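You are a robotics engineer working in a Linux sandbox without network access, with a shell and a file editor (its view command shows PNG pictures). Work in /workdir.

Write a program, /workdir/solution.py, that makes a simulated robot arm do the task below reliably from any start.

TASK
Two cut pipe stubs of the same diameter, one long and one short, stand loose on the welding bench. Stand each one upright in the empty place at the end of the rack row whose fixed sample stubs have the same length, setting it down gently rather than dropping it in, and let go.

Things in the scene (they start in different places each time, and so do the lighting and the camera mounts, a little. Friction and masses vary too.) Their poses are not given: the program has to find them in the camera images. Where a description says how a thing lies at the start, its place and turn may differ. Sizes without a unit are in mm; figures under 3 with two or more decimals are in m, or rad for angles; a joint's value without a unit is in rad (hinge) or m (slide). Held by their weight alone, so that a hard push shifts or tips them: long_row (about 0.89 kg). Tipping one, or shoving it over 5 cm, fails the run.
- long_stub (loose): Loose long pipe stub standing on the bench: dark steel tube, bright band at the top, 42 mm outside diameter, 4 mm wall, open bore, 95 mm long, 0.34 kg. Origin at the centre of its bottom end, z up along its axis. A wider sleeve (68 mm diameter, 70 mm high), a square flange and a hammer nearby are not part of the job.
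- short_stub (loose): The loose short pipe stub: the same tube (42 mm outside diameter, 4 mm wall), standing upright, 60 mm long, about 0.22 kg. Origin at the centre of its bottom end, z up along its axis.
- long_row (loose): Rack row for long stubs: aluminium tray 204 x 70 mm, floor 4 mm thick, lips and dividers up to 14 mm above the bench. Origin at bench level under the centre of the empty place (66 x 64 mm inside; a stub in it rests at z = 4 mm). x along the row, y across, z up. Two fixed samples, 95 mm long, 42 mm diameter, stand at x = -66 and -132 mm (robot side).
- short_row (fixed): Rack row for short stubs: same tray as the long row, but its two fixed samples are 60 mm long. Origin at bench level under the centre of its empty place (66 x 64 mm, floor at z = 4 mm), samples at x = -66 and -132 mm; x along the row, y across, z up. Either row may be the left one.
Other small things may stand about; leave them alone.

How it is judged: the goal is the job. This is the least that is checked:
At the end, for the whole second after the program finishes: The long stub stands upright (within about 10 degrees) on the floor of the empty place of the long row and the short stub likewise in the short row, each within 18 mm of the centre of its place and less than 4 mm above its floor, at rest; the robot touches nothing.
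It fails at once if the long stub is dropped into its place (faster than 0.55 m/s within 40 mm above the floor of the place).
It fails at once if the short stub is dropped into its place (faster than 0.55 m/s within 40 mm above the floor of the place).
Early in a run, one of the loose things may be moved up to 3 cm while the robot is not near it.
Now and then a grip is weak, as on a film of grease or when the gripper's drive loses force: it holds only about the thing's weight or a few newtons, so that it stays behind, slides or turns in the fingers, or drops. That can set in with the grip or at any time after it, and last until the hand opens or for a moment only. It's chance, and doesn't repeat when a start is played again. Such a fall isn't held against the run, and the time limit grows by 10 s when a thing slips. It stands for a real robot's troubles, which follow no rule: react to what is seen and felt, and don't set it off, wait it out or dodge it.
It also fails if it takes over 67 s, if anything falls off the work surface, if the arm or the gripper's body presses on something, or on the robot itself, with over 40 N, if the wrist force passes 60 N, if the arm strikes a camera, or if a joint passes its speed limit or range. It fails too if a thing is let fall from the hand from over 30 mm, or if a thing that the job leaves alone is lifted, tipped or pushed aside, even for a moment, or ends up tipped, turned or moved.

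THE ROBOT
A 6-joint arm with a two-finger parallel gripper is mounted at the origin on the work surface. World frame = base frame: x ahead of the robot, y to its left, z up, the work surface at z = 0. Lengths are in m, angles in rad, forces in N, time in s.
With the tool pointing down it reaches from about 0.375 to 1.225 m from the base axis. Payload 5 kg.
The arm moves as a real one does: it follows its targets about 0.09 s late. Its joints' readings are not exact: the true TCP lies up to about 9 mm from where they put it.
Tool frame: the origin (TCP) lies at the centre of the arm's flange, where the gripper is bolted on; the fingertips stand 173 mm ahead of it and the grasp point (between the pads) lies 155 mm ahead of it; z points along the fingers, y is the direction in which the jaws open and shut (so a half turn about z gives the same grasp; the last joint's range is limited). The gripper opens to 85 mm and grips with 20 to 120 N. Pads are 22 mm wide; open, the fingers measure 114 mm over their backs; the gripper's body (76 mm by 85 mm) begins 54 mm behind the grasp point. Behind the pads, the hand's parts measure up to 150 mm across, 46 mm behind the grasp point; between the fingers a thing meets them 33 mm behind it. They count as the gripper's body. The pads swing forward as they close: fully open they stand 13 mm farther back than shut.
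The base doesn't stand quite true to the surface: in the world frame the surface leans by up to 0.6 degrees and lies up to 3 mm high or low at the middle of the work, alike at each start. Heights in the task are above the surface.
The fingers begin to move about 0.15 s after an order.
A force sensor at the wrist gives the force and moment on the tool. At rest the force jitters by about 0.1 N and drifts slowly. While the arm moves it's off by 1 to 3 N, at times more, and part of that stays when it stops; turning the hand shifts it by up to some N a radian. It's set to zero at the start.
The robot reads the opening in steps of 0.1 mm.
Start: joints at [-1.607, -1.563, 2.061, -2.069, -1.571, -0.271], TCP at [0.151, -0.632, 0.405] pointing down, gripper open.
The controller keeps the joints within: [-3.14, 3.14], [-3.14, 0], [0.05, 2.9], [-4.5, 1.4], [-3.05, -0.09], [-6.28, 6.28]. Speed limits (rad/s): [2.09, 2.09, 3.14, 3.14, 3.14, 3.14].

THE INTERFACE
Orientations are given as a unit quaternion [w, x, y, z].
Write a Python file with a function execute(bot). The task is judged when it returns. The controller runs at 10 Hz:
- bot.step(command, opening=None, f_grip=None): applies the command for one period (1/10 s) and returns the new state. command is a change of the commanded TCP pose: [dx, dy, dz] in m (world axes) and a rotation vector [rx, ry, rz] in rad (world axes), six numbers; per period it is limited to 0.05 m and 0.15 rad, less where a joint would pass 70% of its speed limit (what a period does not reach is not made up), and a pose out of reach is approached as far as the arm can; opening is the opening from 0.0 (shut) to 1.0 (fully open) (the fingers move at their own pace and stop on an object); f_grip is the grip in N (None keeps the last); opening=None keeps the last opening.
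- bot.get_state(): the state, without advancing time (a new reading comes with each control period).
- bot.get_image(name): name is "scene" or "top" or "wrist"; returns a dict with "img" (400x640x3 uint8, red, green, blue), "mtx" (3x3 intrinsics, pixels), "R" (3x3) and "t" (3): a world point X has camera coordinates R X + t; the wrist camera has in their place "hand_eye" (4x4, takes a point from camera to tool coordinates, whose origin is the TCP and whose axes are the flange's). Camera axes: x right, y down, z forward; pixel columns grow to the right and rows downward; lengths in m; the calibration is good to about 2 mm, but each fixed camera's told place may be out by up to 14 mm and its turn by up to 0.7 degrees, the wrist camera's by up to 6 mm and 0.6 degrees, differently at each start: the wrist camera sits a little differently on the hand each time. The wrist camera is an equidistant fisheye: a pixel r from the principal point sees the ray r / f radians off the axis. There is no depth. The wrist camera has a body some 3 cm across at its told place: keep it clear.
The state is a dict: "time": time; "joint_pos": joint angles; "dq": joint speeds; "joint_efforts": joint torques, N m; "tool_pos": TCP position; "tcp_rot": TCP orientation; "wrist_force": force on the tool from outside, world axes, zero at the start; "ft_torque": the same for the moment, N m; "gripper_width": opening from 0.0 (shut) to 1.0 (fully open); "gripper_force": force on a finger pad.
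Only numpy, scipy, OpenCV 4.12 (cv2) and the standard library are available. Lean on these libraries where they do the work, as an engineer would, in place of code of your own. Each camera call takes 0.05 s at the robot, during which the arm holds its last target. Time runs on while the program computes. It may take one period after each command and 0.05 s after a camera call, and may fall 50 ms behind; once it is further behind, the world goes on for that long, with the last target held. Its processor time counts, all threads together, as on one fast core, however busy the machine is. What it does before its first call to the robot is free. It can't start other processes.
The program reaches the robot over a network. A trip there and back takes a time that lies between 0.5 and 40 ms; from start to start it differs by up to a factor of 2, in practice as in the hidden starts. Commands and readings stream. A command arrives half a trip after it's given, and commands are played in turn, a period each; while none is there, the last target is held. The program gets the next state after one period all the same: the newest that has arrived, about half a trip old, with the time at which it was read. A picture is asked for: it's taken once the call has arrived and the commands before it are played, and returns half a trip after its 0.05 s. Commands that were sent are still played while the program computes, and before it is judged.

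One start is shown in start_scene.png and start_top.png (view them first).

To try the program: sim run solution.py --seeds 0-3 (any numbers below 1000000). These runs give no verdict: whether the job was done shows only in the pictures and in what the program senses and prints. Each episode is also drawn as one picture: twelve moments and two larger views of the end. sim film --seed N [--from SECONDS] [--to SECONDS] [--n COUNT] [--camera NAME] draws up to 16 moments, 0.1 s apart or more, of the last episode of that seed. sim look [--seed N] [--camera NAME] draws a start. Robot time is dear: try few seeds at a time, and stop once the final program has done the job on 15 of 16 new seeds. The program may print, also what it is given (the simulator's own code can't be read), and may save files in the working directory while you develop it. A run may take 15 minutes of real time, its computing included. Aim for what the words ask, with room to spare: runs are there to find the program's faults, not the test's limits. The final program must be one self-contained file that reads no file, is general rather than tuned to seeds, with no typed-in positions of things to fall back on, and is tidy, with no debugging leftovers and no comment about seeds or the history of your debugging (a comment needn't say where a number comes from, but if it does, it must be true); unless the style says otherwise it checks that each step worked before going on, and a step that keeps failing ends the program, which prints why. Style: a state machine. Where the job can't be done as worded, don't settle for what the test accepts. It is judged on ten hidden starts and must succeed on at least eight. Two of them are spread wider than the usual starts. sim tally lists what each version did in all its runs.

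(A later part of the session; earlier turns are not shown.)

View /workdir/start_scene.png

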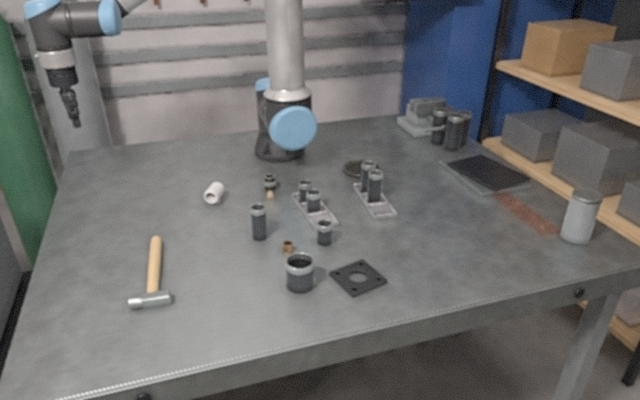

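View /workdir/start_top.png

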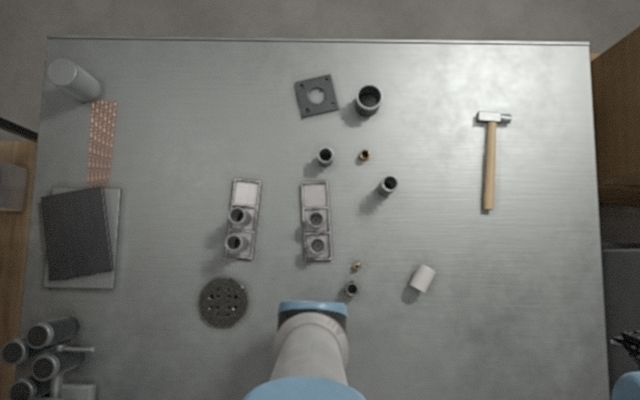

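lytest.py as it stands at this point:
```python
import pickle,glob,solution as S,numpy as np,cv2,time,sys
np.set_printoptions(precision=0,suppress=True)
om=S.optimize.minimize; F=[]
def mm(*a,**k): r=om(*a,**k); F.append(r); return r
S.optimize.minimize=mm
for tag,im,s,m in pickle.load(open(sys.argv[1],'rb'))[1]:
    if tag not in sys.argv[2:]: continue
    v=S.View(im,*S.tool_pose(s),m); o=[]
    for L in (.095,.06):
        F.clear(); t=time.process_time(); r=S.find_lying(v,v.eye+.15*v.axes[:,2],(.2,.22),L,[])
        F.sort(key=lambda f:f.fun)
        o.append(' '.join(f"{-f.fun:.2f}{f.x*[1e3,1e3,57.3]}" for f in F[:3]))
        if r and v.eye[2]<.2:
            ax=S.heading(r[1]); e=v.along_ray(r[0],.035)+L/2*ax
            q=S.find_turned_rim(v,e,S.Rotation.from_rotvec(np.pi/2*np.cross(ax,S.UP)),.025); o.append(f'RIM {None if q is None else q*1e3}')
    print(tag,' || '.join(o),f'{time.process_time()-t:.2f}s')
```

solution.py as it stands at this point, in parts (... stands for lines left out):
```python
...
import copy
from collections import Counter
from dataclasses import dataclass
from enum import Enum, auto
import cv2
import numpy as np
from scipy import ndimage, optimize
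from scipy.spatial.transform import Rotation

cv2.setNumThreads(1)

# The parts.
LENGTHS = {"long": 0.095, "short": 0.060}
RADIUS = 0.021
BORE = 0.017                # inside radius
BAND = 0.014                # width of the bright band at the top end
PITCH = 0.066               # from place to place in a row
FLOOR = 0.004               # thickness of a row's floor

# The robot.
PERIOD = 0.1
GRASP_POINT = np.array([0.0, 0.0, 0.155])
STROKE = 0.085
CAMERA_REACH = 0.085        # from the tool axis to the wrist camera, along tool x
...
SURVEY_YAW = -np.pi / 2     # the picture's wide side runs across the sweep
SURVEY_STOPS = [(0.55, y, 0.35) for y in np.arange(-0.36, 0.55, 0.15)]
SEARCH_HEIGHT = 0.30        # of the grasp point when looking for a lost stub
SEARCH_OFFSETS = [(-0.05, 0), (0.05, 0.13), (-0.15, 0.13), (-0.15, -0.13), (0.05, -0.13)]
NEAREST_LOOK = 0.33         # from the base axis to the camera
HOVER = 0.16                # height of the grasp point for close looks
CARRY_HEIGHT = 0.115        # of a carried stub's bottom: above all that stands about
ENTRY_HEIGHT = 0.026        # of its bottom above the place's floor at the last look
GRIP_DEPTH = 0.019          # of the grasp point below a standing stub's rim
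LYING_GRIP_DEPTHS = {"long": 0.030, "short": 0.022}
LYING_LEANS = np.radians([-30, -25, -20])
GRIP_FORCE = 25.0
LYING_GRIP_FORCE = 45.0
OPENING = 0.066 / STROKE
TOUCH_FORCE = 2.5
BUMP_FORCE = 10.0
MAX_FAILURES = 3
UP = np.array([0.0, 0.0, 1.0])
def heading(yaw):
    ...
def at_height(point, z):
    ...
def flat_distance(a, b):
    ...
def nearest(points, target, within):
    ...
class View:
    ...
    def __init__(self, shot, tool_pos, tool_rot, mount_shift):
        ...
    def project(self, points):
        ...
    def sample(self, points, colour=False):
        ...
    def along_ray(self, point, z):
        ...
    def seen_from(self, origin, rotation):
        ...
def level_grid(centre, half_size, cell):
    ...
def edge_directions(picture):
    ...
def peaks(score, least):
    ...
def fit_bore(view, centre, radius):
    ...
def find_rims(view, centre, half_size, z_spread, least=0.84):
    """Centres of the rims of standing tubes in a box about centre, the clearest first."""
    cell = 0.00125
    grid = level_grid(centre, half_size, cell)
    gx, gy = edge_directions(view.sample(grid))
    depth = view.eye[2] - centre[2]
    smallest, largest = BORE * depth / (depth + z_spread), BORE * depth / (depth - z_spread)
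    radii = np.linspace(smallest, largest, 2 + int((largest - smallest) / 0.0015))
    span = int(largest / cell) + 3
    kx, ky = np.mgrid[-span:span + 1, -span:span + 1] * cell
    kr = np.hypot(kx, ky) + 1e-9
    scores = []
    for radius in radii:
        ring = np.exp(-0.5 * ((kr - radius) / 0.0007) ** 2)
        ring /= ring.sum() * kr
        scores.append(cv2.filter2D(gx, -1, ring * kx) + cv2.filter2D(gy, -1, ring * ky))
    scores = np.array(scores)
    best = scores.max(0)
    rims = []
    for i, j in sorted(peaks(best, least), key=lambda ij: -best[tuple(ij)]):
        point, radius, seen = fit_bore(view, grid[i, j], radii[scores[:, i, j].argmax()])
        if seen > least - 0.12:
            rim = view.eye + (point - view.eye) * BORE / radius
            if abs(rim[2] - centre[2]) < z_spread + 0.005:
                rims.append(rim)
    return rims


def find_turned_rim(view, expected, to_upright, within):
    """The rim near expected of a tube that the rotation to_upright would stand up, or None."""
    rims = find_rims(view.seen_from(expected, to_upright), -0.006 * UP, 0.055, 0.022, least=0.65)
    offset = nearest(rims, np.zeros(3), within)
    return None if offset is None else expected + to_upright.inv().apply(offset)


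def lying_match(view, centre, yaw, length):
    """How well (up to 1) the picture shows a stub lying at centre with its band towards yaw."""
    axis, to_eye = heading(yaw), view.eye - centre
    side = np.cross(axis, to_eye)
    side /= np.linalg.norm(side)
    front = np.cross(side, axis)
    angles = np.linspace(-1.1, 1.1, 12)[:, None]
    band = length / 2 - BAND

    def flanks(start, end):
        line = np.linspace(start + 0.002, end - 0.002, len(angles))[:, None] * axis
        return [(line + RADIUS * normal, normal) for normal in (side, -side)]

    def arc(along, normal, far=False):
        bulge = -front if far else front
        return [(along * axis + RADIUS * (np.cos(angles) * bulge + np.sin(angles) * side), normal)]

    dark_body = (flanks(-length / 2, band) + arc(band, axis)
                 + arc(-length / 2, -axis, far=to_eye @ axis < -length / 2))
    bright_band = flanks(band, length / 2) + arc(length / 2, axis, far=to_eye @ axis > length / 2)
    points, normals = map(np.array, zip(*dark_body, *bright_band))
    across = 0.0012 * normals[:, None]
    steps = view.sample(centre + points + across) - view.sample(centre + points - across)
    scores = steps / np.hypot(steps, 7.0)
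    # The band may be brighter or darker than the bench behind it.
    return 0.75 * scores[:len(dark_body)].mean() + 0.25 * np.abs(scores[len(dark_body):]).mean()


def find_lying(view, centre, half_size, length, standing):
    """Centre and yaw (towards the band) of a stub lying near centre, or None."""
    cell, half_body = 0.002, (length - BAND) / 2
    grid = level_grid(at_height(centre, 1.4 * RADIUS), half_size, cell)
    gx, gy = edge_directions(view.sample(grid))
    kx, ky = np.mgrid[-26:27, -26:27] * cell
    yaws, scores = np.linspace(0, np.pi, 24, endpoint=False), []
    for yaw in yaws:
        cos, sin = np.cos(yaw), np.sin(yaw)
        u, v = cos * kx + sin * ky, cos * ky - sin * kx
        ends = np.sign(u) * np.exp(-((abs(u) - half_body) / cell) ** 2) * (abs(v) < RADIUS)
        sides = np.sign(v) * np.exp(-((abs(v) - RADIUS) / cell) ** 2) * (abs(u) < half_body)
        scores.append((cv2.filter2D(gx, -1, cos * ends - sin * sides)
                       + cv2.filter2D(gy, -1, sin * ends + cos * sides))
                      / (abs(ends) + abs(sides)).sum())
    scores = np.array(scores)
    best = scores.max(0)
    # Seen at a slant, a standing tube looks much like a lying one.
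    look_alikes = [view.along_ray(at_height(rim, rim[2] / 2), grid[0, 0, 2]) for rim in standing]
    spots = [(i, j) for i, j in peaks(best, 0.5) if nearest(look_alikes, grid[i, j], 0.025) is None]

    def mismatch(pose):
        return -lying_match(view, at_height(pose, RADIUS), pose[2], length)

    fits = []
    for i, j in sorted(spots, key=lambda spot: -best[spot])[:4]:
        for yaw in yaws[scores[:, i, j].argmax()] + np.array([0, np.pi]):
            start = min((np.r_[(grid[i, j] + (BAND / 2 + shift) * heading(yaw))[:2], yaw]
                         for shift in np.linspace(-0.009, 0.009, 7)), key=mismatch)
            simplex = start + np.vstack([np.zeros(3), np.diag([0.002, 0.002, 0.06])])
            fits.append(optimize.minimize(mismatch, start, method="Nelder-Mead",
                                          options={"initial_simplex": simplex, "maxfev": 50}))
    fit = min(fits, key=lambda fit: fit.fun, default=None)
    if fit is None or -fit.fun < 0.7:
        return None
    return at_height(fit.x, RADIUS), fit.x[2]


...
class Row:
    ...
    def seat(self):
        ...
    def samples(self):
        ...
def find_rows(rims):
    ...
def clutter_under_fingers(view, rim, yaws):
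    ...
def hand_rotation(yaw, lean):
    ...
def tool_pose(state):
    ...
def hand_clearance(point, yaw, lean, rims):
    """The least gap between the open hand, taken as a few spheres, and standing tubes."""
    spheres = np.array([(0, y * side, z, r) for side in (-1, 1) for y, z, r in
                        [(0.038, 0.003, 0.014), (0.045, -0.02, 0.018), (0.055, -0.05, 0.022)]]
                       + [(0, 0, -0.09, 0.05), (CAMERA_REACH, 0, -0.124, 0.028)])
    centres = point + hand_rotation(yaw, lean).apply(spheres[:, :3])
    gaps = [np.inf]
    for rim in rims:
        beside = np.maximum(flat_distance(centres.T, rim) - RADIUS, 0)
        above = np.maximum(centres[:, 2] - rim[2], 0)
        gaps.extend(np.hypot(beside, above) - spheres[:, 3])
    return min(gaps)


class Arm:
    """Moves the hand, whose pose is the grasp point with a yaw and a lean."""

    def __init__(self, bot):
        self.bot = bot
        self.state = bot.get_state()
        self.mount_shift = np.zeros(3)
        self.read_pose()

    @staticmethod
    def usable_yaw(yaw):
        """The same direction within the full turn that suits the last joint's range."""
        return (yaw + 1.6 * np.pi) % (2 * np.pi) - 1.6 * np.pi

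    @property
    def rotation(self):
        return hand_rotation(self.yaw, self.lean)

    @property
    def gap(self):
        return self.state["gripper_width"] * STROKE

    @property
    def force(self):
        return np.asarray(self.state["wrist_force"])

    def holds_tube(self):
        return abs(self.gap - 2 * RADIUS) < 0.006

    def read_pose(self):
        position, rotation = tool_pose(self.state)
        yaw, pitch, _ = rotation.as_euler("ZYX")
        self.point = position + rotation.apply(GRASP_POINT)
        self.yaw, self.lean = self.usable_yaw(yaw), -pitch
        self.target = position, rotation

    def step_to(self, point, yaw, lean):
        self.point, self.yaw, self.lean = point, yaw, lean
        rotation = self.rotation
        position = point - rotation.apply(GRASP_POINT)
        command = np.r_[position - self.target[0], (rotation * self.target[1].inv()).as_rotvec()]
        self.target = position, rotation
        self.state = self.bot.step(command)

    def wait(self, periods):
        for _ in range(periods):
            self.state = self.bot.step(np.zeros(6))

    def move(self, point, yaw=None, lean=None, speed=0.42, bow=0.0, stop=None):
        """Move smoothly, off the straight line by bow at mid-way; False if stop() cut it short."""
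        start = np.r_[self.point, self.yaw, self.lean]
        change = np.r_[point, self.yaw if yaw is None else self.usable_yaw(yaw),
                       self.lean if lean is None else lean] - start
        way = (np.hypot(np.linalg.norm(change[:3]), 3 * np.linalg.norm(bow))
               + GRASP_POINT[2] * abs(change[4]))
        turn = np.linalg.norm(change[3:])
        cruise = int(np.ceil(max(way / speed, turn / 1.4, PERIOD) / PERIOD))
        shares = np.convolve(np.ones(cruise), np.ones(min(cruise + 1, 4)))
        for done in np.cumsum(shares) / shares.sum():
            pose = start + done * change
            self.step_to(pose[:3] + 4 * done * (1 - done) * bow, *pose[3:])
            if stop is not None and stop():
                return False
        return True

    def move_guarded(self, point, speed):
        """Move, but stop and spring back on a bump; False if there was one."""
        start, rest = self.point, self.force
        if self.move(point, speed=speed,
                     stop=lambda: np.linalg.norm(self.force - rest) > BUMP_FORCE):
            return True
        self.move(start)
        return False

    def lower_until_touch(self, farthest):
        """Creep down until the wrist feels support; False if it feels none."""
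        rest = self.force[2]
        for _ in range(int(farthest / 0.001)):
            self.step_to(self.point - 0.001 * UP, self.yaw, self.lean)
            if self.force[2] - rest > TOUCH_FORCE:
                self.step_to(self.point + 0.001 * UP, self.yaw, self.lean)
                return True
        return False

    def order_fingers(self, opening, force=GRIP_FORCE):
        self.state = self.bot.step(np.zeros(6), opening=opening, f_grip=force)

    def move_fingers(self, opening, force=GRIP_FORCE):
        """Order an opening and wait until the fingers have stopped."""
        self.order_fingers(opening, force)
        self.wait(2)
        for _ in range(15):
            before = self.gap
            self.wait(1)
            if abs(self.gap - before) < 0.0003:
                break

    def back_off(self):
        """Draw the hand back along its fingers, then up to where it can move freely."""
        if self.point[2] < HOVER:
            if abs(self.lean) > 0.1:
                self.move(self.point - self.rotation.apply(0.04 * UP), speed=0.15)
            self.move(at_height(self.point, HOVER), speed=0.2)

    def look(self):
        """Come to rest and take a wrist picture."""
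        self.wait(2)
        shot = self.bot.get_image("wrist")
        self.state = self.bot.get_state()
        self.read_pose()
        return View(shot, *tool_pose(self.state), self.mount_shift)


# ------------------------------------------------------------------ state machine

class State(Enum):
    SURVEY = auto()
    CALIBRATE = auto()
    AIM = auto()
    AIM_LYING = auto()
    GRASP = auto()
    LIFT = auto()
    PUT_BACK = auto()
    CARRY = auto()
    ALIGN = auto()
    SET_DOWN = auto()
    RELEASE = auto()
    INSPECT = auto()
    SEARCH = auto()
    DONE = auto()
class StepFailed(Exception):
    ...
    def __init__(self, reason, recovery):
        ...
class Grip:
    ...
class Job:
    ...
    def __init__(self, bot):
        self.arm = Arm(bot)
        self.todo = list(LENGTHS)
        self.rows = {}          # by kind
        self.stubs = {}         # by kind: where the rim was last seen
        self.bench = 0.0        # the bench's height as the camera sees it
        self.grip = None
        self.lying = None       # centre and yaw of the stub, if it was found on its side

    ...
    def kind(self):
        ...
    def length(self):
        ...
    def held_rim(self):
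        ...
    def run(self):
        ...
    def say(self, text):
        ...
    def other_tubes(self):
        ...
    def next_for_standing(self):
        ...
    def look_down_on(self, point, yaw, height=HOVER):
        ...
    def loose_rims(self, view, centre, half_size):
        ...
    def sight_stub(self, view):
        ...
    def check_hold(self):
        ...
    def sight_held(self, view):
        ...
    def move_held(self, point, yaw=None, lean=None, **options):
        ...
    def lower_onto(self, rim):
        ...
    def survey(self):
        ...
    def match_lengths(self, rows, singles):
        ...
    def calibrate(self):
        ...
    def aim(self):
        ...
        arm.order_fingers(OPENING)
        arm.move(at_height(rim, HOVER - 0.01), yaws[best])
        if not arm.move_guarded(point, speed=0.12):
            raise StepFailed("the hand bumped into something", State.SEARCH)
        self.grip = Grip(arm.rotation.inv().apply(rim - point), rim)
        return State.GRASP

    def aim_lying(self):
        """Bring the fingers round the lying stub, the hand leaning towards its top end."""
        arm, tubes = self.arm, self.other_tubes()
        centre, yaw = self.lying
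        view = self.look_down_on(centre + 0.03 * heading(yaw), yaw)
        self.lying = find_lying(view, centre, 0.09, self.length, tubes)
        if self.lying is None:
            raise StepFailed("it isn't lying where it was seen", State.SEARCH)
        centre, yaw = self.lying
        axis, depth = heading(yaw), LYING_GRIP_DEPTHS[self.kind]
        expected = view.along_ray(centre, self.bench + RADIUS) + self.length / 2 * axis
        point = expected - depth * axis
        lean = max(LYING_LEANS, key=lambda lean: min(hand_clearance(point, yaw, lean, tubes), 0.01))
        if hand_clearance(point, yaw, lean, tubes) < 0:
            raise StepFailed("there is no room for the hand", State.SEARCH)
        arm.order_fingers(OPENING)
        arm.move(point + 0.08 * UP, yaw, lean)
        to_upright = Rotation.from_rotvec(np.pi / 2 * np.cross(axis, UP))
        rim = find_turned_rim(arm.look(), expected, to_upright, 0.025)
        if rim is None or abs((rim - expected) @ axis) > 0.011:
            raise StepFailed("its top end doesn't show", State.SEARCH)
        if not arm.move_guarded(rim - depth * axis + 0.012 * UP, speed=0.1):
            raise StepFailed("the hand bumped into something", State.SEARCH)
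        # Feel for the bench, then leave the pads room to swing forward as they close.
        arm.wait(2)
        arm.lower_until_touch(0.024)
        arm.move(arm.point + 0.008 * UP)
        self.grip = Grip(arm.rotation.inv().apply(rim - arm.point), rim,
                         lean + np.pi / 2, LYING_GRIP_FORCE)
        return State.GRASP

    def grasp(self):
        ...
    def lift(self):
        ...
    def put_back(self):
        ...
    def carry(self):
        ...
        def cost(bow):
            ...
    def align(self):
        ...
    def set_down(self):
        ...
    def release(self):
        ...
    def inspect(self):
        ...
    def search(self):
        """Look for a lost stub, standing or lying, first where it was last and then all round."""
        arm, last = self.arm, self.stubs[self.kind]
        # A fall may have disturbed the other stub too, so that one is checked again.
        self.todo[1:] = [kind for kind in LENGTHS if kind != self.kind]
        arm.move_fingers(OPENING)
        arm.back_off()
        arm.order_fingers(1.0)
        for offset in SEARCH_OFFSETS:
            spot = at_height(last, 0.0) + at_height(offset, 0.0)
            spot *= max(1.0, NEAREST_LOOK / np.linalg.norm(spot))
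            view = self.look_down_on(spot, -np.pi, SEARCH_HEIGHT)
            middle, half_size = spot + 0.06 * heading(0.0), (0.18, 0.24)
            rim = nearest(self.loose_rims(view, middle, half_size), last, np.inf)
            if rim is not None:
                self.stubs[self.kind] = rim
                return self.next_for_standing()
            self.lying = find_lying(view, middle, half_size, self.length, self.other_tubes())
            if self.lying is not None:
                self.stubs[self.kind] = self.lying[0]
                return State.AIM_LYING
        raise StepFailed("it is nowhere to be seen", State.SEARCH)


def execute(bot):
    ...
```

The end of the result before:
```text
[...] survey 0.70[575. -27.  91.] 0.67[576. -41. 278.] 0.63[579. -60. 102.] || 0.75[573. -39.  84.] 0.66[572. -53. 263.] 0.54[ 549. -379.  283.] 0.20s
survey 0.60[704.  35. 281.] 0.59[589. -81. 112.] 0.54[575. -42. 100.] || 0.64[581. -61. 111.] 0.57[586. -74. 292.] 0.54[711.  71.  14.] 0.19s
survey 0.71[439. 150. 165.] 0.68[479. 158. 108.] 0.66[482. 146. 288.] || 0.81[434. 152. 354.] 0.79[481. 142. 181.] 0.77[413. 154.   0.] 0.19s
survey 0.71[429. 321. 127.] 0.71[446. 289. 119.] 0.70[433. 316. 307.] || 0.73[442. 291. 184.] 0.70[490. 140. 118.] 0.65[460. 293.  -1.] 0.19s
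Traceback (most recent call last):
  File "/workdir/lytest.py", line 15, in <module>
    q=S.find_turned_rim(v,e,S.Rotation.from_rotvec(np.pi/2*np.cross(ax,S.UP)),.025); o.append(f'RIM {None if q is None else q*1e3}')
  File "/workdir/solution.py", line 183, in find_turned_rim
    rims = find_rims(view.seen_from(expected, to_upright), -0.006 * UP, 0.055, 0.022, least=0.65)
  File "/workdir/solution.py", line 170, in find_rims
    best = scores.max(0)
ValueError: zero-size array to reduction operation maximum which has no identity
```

```bash
cd /workdir; cat > t.py <<'E'
import pickle,solution as S,numpy as np,cv2
sh=[x for x in pickle.load(open('data/run_a72aca.pkl','rb'))[1] if x[0]=='lift']
I=[]
for k,L in ((4,.095),(10,.06)):
    tag,im,s,m=sh[k]; v=S.View(im,*S.tool_pose(s),m)
    c,y=S.find_lying(v,v.eye,.09,L,[])
    c=v.along_ray(c,.035); a=S.heading(y); b=S.heading(y+np.pi/2)
    t=np.arange(-.06,.06,.001)
    print(y,v.sample(c+.021*S.UP+t[None,:,None]*a+np.linspace(-.004,.004,5)[:,None,None]*b).mean(0).astype(int))
    print(v.sample(c+t[None,30:90,None]*b+np.linspace(-.01,.01,5)[:,None,None]*a).mean(0).astype(int))
E
python3 t.py
```

```text
0.6023319792633787 [118 117 116 114 113 112 112 112 112 112 111 111 111 101  68  46  43  45
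  46  47  47  47  47  48  49  48  48  48  48  49  49  49  49  49  50  50
  50  52  50  51  50  50  51  51  50  50  51  51  50  50  50  50  51  51
  51  51  51  51  50  50  51  51  51  51  51  51  51  51  50  51  51  50
  50  50  50  49  49  49  49  48  49  48  48  47  47  46  47  47  47  47
  46  41  40  73 101 107 108 106 104 106 107 108 106 106 108 101  78  65
  65  67  69  72  73  75  79  86  92  96  99 102]
[ 74  74  74  73  71  70  68  66  66  65  55  40  31  26  22  20  19  20
  20  22  24  27  27  29  37  46  55  60  60  55  52  50  49  52  53  56
  56  53  50  45  40  35  31  30  31  33  35  38  42  54  78 100 106 106
 105 107 111 113 113 113]
3.618408823692591 [138 138 137 137 136 136 135 134 133 133 132 131 130 129 126 122 117 111
 107 103  98  92  88  86  83  82  80  78  74  71  67  59  54  59  61  61
  61  62  63  63  63  64  64  64  65  65  65  65  65  65  66  66  66  67
  67  67  68  68  68  69  69  69  69  69  70  70  70  70  71  71  70  70
  71  71  71  69  89 142 165 168 170 168 163 158 158 165 165 160 158 151
 147 149 149 150 151 151 150 152 155 157 160 162 164 166 166 165 165 166
 166 167 168 168 168 169 171 172 173 173 173 173]
[140 141 141 141 141 140 138 135 132 126 104  73  53  46  40  36  35  35
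  39  44  48  53  58  60  60  60  60  59  62  67  75  81  81  77  69  59
  50  41  36  31  31  32  34  35  37  40  43  47  56  68  78  81  81  81
  83  87  92  95  98 101]
```

```bash
cd /workdir; python3 - <<'E'
s=open('solution.py').read()
def rep(a,b):
    global s
    assert s.count(a)==1,a
    s=s.replace(a,b)
def between(a,b,new):
    global s
    i=s.index(a); j=s.index(b,i); s=s[:i]+new+s[j:]
rep("BAND = 0.014","BAND = 0.012")
rep('''    depth = view.eye[2] - centre[2]
''','''    depth = max(view.eye[2] - centre[2], 2 * z_spread)
''')
between("    scores = steps / np.hypot(steps, 7.0)","def find_lying",'''    edges = steps / np.hypot(steps, 7.0)
    outline = edges[:len(dark_body)].mean(1)
    # The band may be brighter or darker than the bench, but is much brighter than the body.
    band_outline = np.abs(edges[len(dark_body):]).mean()
    hoops = np.r_[np.linspace(-length / 2 + 0.003, band - 0.003, 6), band + 0.003, band + 0.009]
    shades = view.sample(centre + np.array([arc(along, axis)[0][0] for along in hoops])).mean(1)
    contrast = np.clip(np.log2((shades[6:].min() + 1) / (shades[:6].max() + 1)), -1, 1)
    return 0.4 * outline.mean() + 0.2 * (outline.min() + band_outline + contrast)


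''')
rep("grid = level_grid(at_height(centre, 1.4 * RADIUS), half_size, cell)","grid = level_grid(centre + 0.4 * RADIUS * UP, half_size, cell)")
rep("at_height(pose, RADIUS)","at_height(pose, centre[2])")
rep("at_height(fit.x, RADIUS)","at_height(fit.x, centre[2])")
rep("view.along_ray(centre, self.bench + RADIUS) + self","centre + self")
rep("middle, half_size = spot + 0.06 * heading(0.0), (0.18, 0.24)","middle, half_size = spot + (0.06, 0.0, self.bench + RADIUS), (0.18, 0.24)")
open('solution.py','w').write(s)
E
sed -i 's/v.eye+.15\*v.axes\[:,2\]/S.at_height(v.eye+.15*v.axes[:,2],.032)/; s/v.along_ray(r\[0\],.035)/r[0]/' lytest.py
OPENBLAS_NUM_THREADS=1 python3 lytest.py data/run_a72aca.pkl lift survey;OPENBLAS_NUM_THREADS=1 python3 lytest.py data/run_d3ccd2.pkl survey
python3 - <<'E'
import pickle,glob,solution as S,numpy as np
for f in glob.glob('data/run_*'):
  for tag,im,s,m in pickle.load(open(f,'rb'))[1]:
    if tag not in('align','survey'): continue
    v=S.View(im,*S.tool_pose(s),m)
    R=S.find_rims(v,S.at_height(v.eye,.09),.22,.04)
    for a in R:
      for b in R:
        z=(a[2]+b[2])/2; d=np.linalg.norm(v.along_ray(a,z)-v.along_ray(b,z))
        if a[0]<b[0] and abs(d-.066)<.006: print(tag,round(d*1e3,2),round(z*1e3))
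E
```

```text
survey 0.34[ 575. -311.  257.] 0.31[ 487. -457.  170.] 0.29[ 632. -325.  345.] || 0.71[ 341. -301.  158.] 0.43[ 696. -208.  153.] 0.40[ 709. -214.  333.] 0.32s
survey 0.39[ 541. -167.  170.] 0.35[ 597. -307.  168.] 0.35[ 558. -172.  348.] || 0.61[ 740. -167.  330.] 0.51[ 729. -165.  150.] 0.49[ 520. -160.  156.] 0.42s
survey 0.48[757.  39.  31.] 0.44[ 544. -160.  166.] 0.43[ 556. -164.  345.] || 0.50[ 746. -172.   91.] 0.48[ 741. -191.  286.] 0.44[ 525. -153.  156.] 0.47s
survey 0.46[413. 167. 210.] 0.42[434. 191. 309.] 0.41[747.  -9. 297.] || 0.52[385. 180. 329.] 0.50[376. 188. 146.] 0.47[454. 175. 273.] 0.40s
survey 0.52[444. 198. 357.] 0.46[360. 192. 176.] 0.41[380. 192.  -3.] || 0.60[453. 175. 268.] 0.60[452. 187. 264.] 0.57[453. 187.  93.] 0.42s
lift 0.91[ 554. -324.   35.] 0.82[ 544. -331.  215.] 0.46[ 546. -174.  178.] || 0.69[ 568. -315.   32.] 0.63[ 531. -341.  221.] 0.48[ 557. -321.  212.] 0.38s
lift 0.85[ 553. -324.   36.] 0.84[ 543. -332.  217.] 0.40[ 315. -294.   -9.] || 0.59[ 566. -316.   42.] 0.59[ 529. -341.  219.] 0.48[ 556. -322.  212.] 0.28s
lift 0.91[ 554. -323.   34.] 0.82[ 543. -330.  217.] 0.37[ 540. -168.  165.] || 0.70[ 567. -314.   38.] 0.64[ 532. -338.  219.] 0.61[ 734. -159.  130.] 0.34s
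lift 0.75[ 554. -325.   37.] 0.74[ 545. -333.  214.] 0.42[ 579. -335.   36.] || 0.66[ 566. -313.   33.] 0.57[ 530. -341.  221.] 0.47[ 554. -321.  213.] 0.38s
lift 0.85[ 552. -323.   34.] 0.84[ 543. -330.  215.] 0.43[ 334. -291.  176.] || 0.61[ 567. -316.   40.] 0.58[ 529. -338.  221.] 0.54[ 337. -291.  177.] 0.37s
lift 0.50[ 555. -319.   34.] 0.33[ 607. -290.   60.] 0.30[ 627. -428.  164.] || 0.51[ 611. -292.  153.] 0.30[ 624. -295.  337.] 0.27[ 519. -156.  165.] 0.38s
lift 0.85[ 555. -323.   35.] 0.68[ 545. -333.  215.] 0.42[ 528. -162.  204.] || 0.93[ 522. -159.  207.] 0.75[ 533. -154.   27.] 0.67[ 568. -314.   40.] 0.37s
lift 0.88[ 555. -324.   34.] 0.83[ 546. -331.  215.] 0.44[ 518. -158.  200.] || 0.84[ 521. -158.  203.] 0.67[ 568. -315.   31.] 0.59[ 532. -154.   28.] 0.37s
lift 0.46[ 532. -159.  197.] 0.38[ 544. -154.   17.] 0.32[ 338. -304.  284.] || 0.94[ 522. -158.  207.] 0.77[ 533. -152.   28.] 0.50[337. -14. 160.] 0.37s
lift 0.90[ 554. -323.   35.] 0.84[ 543. -330.  216.] 0.42[ 329. -289.  167.] || 0.82[ 521. -158.  208.] 0.67[ 568. -315.   38.] 0.64[ 532. -152.   26.] 0.32s
lift 0.63[ 553. -326.   33.] 0.50[ 528. -160.  202.] 0.40[ 567. -315.   29.] || 0.90[ 522. -158.  210.] 0.79[ 533. -153.   27.] 0.62[ 566. -314.   30.] 0.39s
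lift 0.56[ 550. -326.   37.] 0.46[ 526. -310.   32.] 0.46[ 515. -320.  218.] || 0.55[ 564. -315.   35.] 0.51[ 499. -326.  230.] 0.49[ 517. -340.  219.] 0.33s
survey 0.40[ 548. -392.  112.] 0.38[ 707. -474.   14.] 0.37[ 553. -404.  291.] || 0.46[ 541. -375.  120.] 0.45[ 547. -386.  295.] 0.40[ 558. -420.  285.] 0.36s
survey 0.59[573. -26.  95.] 0.55[571. -47. 265.] 0.41[570. -77. 262.] || 0.59[571. -64. 260.] 0.58[573. -52.  81.] 0.54[572.  -9. 102.] 0.33s
survey 0.49[725.  68.   9.] 0.44[703.  60. 193.] 0.42[577. -44. 104.] || 0.38[576. -53. 291.] 0.38[480. 110. 214.] 0.37[583. -69. 112.] 0.34s
survey 0.67[480. 155. 113.] 0.47[484. 140. 288.] 0.34[439. 247.   1.] || 0.63[437. 149.  -7.] 0.62[405. 150. 181.] 0.60[484. 139. 180.] 0.32s
survey 0.68[429. 319. 126.] 0.50[385. 298. 120.] 0.49[392. 285. 303.] || 0.54[460. 290.  -2.] 0.50[451. 272. 139.] 0.50[445. 290. 180.] 0.34s
survey 65.87 62
survey 65.94 95
survey 64.93 68
survey 65.37 106
survey 65.38 106
survey 64.83 107
survey 65.48 70
survey 64.85 108
align 65.23 70
align 64.2 110
align 64.43 110
align 63.8 76
```

```bash
cd /workdir; cat > t.py <<'E'
import pickle,solution as S,numpy as np,cv2
sh=[x for x in pickle.load(open('data/run_a72aca.pkl','rb'))[1] if x[0]=='lift']
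I=[]
for k,L in [(k,.095) for k in range(5)]+[(k,.06) for k in range(6,11)]:
    tag,im,s,m=sh[k]; v=S.View(im,*S.tool_pose(s),m)
    c,y=S.find_lying(v,np.array([.554,-.324,.028] if L>.07 else [.522,-.158,.028]),.09,L,[])
    a=S.heading(y); b=S.heading(y+np.pi/2)
    I.append(v.sample(c+np.arange(-.075,.075,.0004)[:,None,None]*a+np.arange(-.04,.04,.0004)[None,:,None]*b))
cv2.imwrite('m.png',np.vstack([np.hstack(I[:5]),np.hstack(I[5:])]))
E
python3 t.py
```

View /workdir/m.png

```text
[ WARN:0@2.109] global loadsave.cpp:1063 imwrite_ Unsupported depth image for selected encoder is fallbacked to CV_8U.
```

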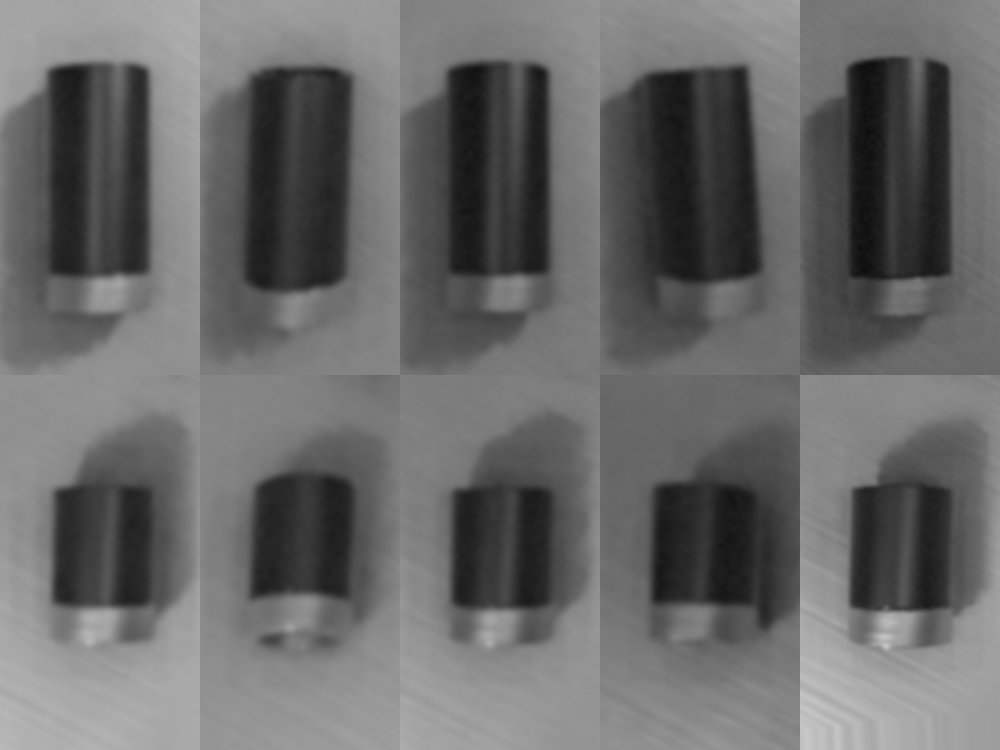

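```bash
cd /workdir; cat > ed.py <<'E'
s=open('solution.py').read()
def rep(a,b):
    global s
    assert s.count(a)==1,(s.count(a),a)
    s=s.replace(a,b)
def between(a,b,new):
    global s
    i=s.index(a); j=s.index(b,i); s=s[:i]+new+s[j:]
def save(): open('solution.py','w').write(s)
E
python3 - <<'E'
from ed import *
rep("BORE = 0.017                # inside radius","BORE = 0.0173               # radius at which the rim's bright face is seen to begin")
between("def lying_match","def find_lying",'''def lying_match(view, centre, yaw, length):
    """How well (up to 1) the picture shows a stub lying at centre with its band towards yaw."""
    axis, to_eye = heading(yaw), view.eye - centre
    side = np.cross(axis, to_eye)
    side /= np.linalg.norm(side)
    angles = np.linspace(-1.1, 1.1, 12)[:, None]
    hoop = RADIUS * (np.cos(angles) * np.cross(side, axis) + np.sin(angles) * side)
    shares = np.linspace(0.1, 0.9, len(angles))[:, None]
    bottom, band, top = (centre + along * axis
                         for along in (-length / 2, length / 2 - BAND, length / 2))

    def outline(start, end, outward):
        """A stretch of tube's two flanks and free end, as points and outward normals."""
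        line = start + shares * (end - start)
        face_shows = (view.eye - end) @ outward > 0
        return [(line + RADIUS * side, side), (line - RADIUS * side, -side),
                (end - hoop if face_shows else end + hoop, outward)]

    def edge_strengths(edges, step, soft):
        points, normals = map(np.array, zip(*edges))
        across = step * normals[:, None]
        rise = view.sample(points + across) - view.sample(points - across)
        return rise / np.hypot(rise, soft)

    body = edge_strengths(outline(band, bottom, -axis) + [(band + hoop, axis)], 0.0015, 7).mean(1)
    # The band may be brighter or darker than the bench, but is always brighter than the body.
    collar = np.abs(edge_strengths(outline(band, top, axis), 0.002, 15)).mean(1) @ [0.2, 0.2, 0.6]
    stations = np.vstack([bottom + shares * (band - bottom), band + 0.3 * BAND * axis])
    shades = view.sample(stations[:, None] + hoop).mean(1) + 1
    contrast = np.clip(3 * (shades[-1] / shades[:-1].max() - 1), -1, 1)
    return 0.3 * body.mean() + 0.25 * body.min() + 0.25 * collar + 0.2 * contrast


''')
rep('''        self.lying = find_lying(view, centre, 0.09, self.length, tubes)
        if self.lying is None:
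            raise StepFailed("it isn't lying where it was seen", State.SEARCH)
        centre, yaw = self.lying
''','''        self.lying = find_lying(view, centre, 0.09, self.length, self.other_tubes())
        if self.lying is None:
            self.mistaken.append(centre)
            raise StepFailed("it isn't lying where it seemed to", State.SEARCH)
        return State.AIM_LYING

    def aim_lying(self):
        """Bring the fingers round the lying stub, the hand leaning towards its top end."""
        arm, tubes = self.arm, self.other_tubes()
        centre, yaw = self.lying
''')
rep('''    def aim_lying(self):
        """Bring the fingers round the lying stub, the hand leaning towards its top end."""
        arm, tubes = self.arm, self.other_tubes()
        centre, yaw = self.lying
        view = self.look_down_on(centre + 0.03 * heading(yaw), yaw)
''','''    def examine(self):
        """Measure the lying stub from close by."""
        centre, yaw = self.lying
        view = self.look_down_on(centre + 0.03 * heading(yaw), yaw)
''')
rep("    AIM_LYING = auto()\n","    EXAMINE = auto()\n    AIM_LYING = auto()\n")
rep('''            raise StepFailed("its top end doesn't show", State.SEARCH)
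''','''            self.lying = centre - BAND * axis, yaw + np.pi
            arm.back_off()
            arm.move(at_height(centre, HOVER), yaw + np.pi, 0.0)
            raise StepFailed("this isn't its top end", State.AIM_LYING)
''')
rep("abs((rim - expected) @ axis) > 0.011","abs((rim - expected) @ axis) > 0.7 * BAND")
rep("        self.lying = None       # centre","        self.mistaken = []      # spots where something only looked like a lying stub\n        self.lying = None       # centre")
rep("self.lying = find_lying(view, middle, half_size, self.length, self.other_tubes())","self.lying = find_lying(view, middle, half_size, self.length,\n                                    self.other_tubes() + self.mistaken)")
rep('''length, standing):
    """Centre and yaw (towards the band) of a stub lying near centre, or None."""''','''length, others):
    """Centre and yaw (towards the band) of a stub lying near centre, or None.

    others are the tops of things that are known not to be the stub.
    """''')
rep("view.along_ray(at_height(rim, rim[2] / 2), grid[0, 0, 2]) for rim in standing]","view.along_ray(at_height(top, top[2] / 2), grid[0, 0, 2]) for top in others]")
save()
E
sed -i 's/,.032)/,.028)/' lytest.py; OPENBLAS_NUM_THREADS=1 python3 lytest.py data/run_a72aca.pkl lift survey;OPENBLAS_NUM_THREADS=1 python3 lytest.py data/run_d3ccd2.pkl survey
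cat > hook_drop.py <<'E'
def hook(job,rec):
    """Test only: open the fingers in mid-carry once, then shut them, as a drop would feel."""
    import os,random; rnd=random.Random(os.urandom(8)); kind=rnd.choice(KINDS); at=rnd.randint(4,9); n=[0]; st=rec.step
    def step(c,opening=None,f_grip=None):
        if rec.tag=='carry' and job.kind==kind:
            n[0]+=1
            if n[0]==at: opening=0.7; print('TEST DROP',kind)
        return st(c,opening=opening,f_grip=f_grip)
    rec.step=step
E
cat > hook_lay.py <<'E'
def hook(job,rec):
    """Test only: topple the stub once, at a random heading."""
    import os,random; rnd=random.Random(os.urandom(8)); kind=rnd.choice(KINDS); orig=job.lift; done=[]
    def lift():
        if done or job.kind!=kind: return orig()
        done.append(1)
        arm=job.arm; L=job.length; p=arm.point.copy()
        arm.move(p+0.03*UP,speed=.1)
        yaw=arm.yaw+rnd.uniform(-1.2,1.2); lean=rnd.choice([-1,1])*(0.55 if kind=='long' else .72); print('TEST TOPPLE',kind,yaw,lean)
        d=L-GRIP_DEPTH; h=p[2]-d+d*np.cos(lean)+RADIUS*np.sin(abs(lean))+0.004
        arm.move(at_height(p,h+0.02),yaw,lean); arm.move(at_height(p,h),speed=.08)
        arm.move_fingers(OPENING); arm.back_off()
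        return State.SEARCH
    job.lift=lift
E
(cat solution.py harness_tail.py hook_lay.py; echo "KINDS=['long']") > dev.py; sim run dev.py --seeds 5;  (cat solution.py harness_tail.py hook_lay.py; echo "KINDS=['short']") > dev.py; sim run dev.py --seeds 7
```

```text
survey 0.48[ 582. -306.  266.] 0.42[ 582. -293.   83.] 0.39[ 590. -320.  180.] || 0.58[ 701. -199.  150.] 0.52[ 712. -211.  333.] 0.44[ 580. -318.  189.] 0.32s
survey 0.45[ 537. -166.  167.] 0.43[ 638. -318.  167.] 0.41[ 559. -170.  349.] || 0.73[ 740. -163.  328.] 0.60[ 729. -156.  150.] 0.57[ 518. -157.  149.] 0.31s
survey 0.55[ 543. -160.  168.] 0.46[ 557. -165.  345.] 0.43[735.  -3. 127.] || 0.58[ 525. -151.  154.] 0.55[ 748. -172.   91.] 0.54[ 745. -190.  275.] 0.32s
survey 0.59[409. 172. 212.] 0.52[737.   9. 114.] 0.49[452. 167. 269.] || 0.68[383. 179. 328.] 0.65[373. 191. 142.] 0.56[453. 177. 276.] 0.31s
survey 0.60[357. 193. 179.] 0.47[446. 199. 350.] 0.41[432. 199. 174.] || 0.60[378. 192. 170.] 0.54[437. 361.  -1.] 0.54[453. 176. 269.] 0.32s
lift 0.92[ 554. -324.   34.] 0.80[ 544. -330.  214.] 0.54[ 546. -174.  180.] || 0.64[ 568. -316.   38.] 0.58[ 530. -341.  224.] 0.51[ 692. -196.  128.] 0.31s
lift 0.84[ 554. -324.   36.] 0.80[ 544. -332.  217.] 0.51[ 348. -298.  334.] || 0.52[ 567. -317.   39.] 0.50[ 529. -342.  217.] 0.49[ 343. -292.  140.] 0.32s
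lift 0.92[ 553. -323.   34.] 0.79[ 543. -330.  217.] 0.44[ 594. -324.   39.] || 0.64[ 746. -161.  322.] 0.64[ 567. -315.   38.] 0.62[ 521. -153.  143.] 0.32s
lift 0.79[ 553. -323.   29.] 0.71[ 542. -329.  209.] 0.57[ 553. -348.  210.] || 0.62[ 566. -312.   32.] 0.60[ 708. -201.  147.] 0.54[ 721. -207.  328.] 0.31s
lift 0.85[ 552. -323.   33.] 0.81[ 543. -330.  216.] 0.50[ 327. -291.  179.] || 0.60[ 331. -289.  190.] 0.57[ 344. -288.    6.] 0.57[ 567. -316.   40.] 0.31s
lift 0.81[ 549. -328.   35.] 0.69[ 539. -335.  213.] 0.42[ 606. -294.   60.] || RIM [ 593. -297.   30.] || 0.54[ 612. -274.   51.] 0.50[ 560. -320.   27.] 0.42[ 599. -306.  256.] 0.32s
lift 0.88[ 555. -326.   39.] 0.77[ 545. -333.  214.] 0.52[ 525. -164.  196.] || 0.93[ 522. -159.  207.] 0.78[ 533. -154.   26.] 0.73[ 751. -184.   65.] 0.31s
lift 0.89[ 557. -326.   34.] 0.79[ 547. -333.  215.] 0.47[ 519. -160.  199.] || 0.86[ 523. -159.  206.] 0.61[ 534. -153.   30.] 0.58[ 348. -292.  181.] 0.32s
lift 0.55[ 521. -159.  203.] 0.45[ 342. -290.   95.] 0.39[ 532. -155.   23.] || 0.93[ 522. -158.  206.] 0.78[ 533. -152.   28.] 0.60[336. -16. 180.] 0.32s
lift 0.90[ 553. -323.   34.] 0.80[ 543. -330.  216.] 0.49[ 536. -176.  215.] || 0.87[ 521. -156.  208.] 0.74[ 532. -151.   27.] 0.65[ 530. -178.  201.] 0.31s
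lift 0.59[ 553. -325.   40.] 0.56[ 526. -160.  204.] 0.54[ 543. -157.   14.] || 0.93[ 522. -158.  206.] 0.80[ 533. -152.   28.] 0.68[ 694. -174.   84.] 0.31s
lift 0.78[ 558. -325.   34.] 0.60[ 528. -312.   36.] 0.55[ 517. -319.  215.] || RIM None || 0.50[ 502. -327.  228.] 0.45[ 520. -311.   47.] 0.39[ 485. -179.  158.] 0.32s
survey 0.52[ 547. -391.  116.] 0.40[ 715. -471.   15.] 0.39[ 553. -404.  290.] || 0.56[ 539. -373.  120.] 0.47[ 555. -408.  105.] 0.40[ 558. -420.  285.] 0.30s
survey 0.60[570. -18.  94.] 0.52[572. -44. 262.] 0.43[570. -75. 262.] || 0.74[573. -48.  82.] 0.67[572. -62. 260.] 0.53[572.  -7. 102.] 0.35s
survey 0.59[589. -82. 111.] 0.55[729.  68.   4.] 0.47[705.  63. 188.] || 0.52[583. -65. 111.] 0.46[684.  64. 182.] 0.37[403. -91.  33.] 0.36s
survey 0.74[481. 154. 113.] 0.49[486. 137. 291.] 0.32[427. 247. 186.] || 0.78[436. 151.  -4.] 0.74[497. 139.   6.] 0.73[483. 137. 182.] 0.35s
survey 0.69[430. 318. 126.] 0.68[382. 300. 114.] 0.64[482. 157. 122.] || 0.64[492. 138. 123.] 0.63[462. 286.  -1.] 0.60[445. 284. 186.] 0.35s
seed 5: stopped at 11.47 s: the program stopped with an error, or used up its computing time (11.47 s, 0.26 s of it while the program computed)
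  peaks (forces smoothed over 0.04 s; joint_speed as a share of its limit): {'wrist_N': 1.78, 'joint_speed': 0.42}
  printed:
    Traceback (most recent call last):
      File "/workdir/dev.py", line 864, in execute
        try: job.run()
             ~~~~~~~^^
      File "/workdir/dev.py", line 512, in run
        state = getattr(self, state.name.lower())()
      File "/workdir/dev.py", line 857, in g
        if n in('aim','aim_lying','grasp','lift','align','set_down') and job.held is not None: x=job.held*1e3
                                                                         ^^^^^^^^
    AttributeError: 'Job' object has no attribute 'held'
    survey@5.9 {'long': ([573.8, -38.2,  95.7]), 'short': ([ 544. , -373.8,   62.4])}{'long': (([429.9, 319.1,  88.5]), -4), 'short': (([473.1, 170. ,  62.2]), -8)} | calibrate@8.9 [-4.5 -3.1  0. ]
    data/run_cdab91.pkl
seed 5 drawn, picture: /workdir/pics/film_9_5.png
1 run
seed 7: stopped at 12.67 s: the program stopped with an error, or used up its computing time (12.67 s, 0.37 s of it while the program computed)
  peaks (forces smoothed over 0.04 s; joint_speed as a share of its limit): {'wrist_N': 1.78, 'joint_speed': 0.4}
  printed:
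    Traceback (most recent call last):
      File "/workdir/dev.py", line 864, in execute
        try: job.run()
             ~~~~~~~^^
      File "/workdir/dev.py", line 512, in run
        state = getattr(self, state.name.lower())()
      File "/workdir/dev.py", line 857, in g
        if n in('aim','aim_lying','grasp','lift','align','set_down') and job.held is not None: x=job.held*1e3
                                                                         ^^^^^^^^
    AttributeError: 'Job' object has no attribute 'held'
    survey@6.9 {'long': ([ 450.8, -157.8,   97.9]), 'short': ([ 597.2, -357.8,   63.4])}{'long': (([556.1, 364.1, 102.3]), -5), 'short': (([581.1, 173. ,  67.2]), 5)} | calibrate@10.6 [-0.   0.7  0. ]
    data/run_cbe4b8.pkl
seed 7 drawn, picture: /workdir/pics/film_10_7.png
1 run
```

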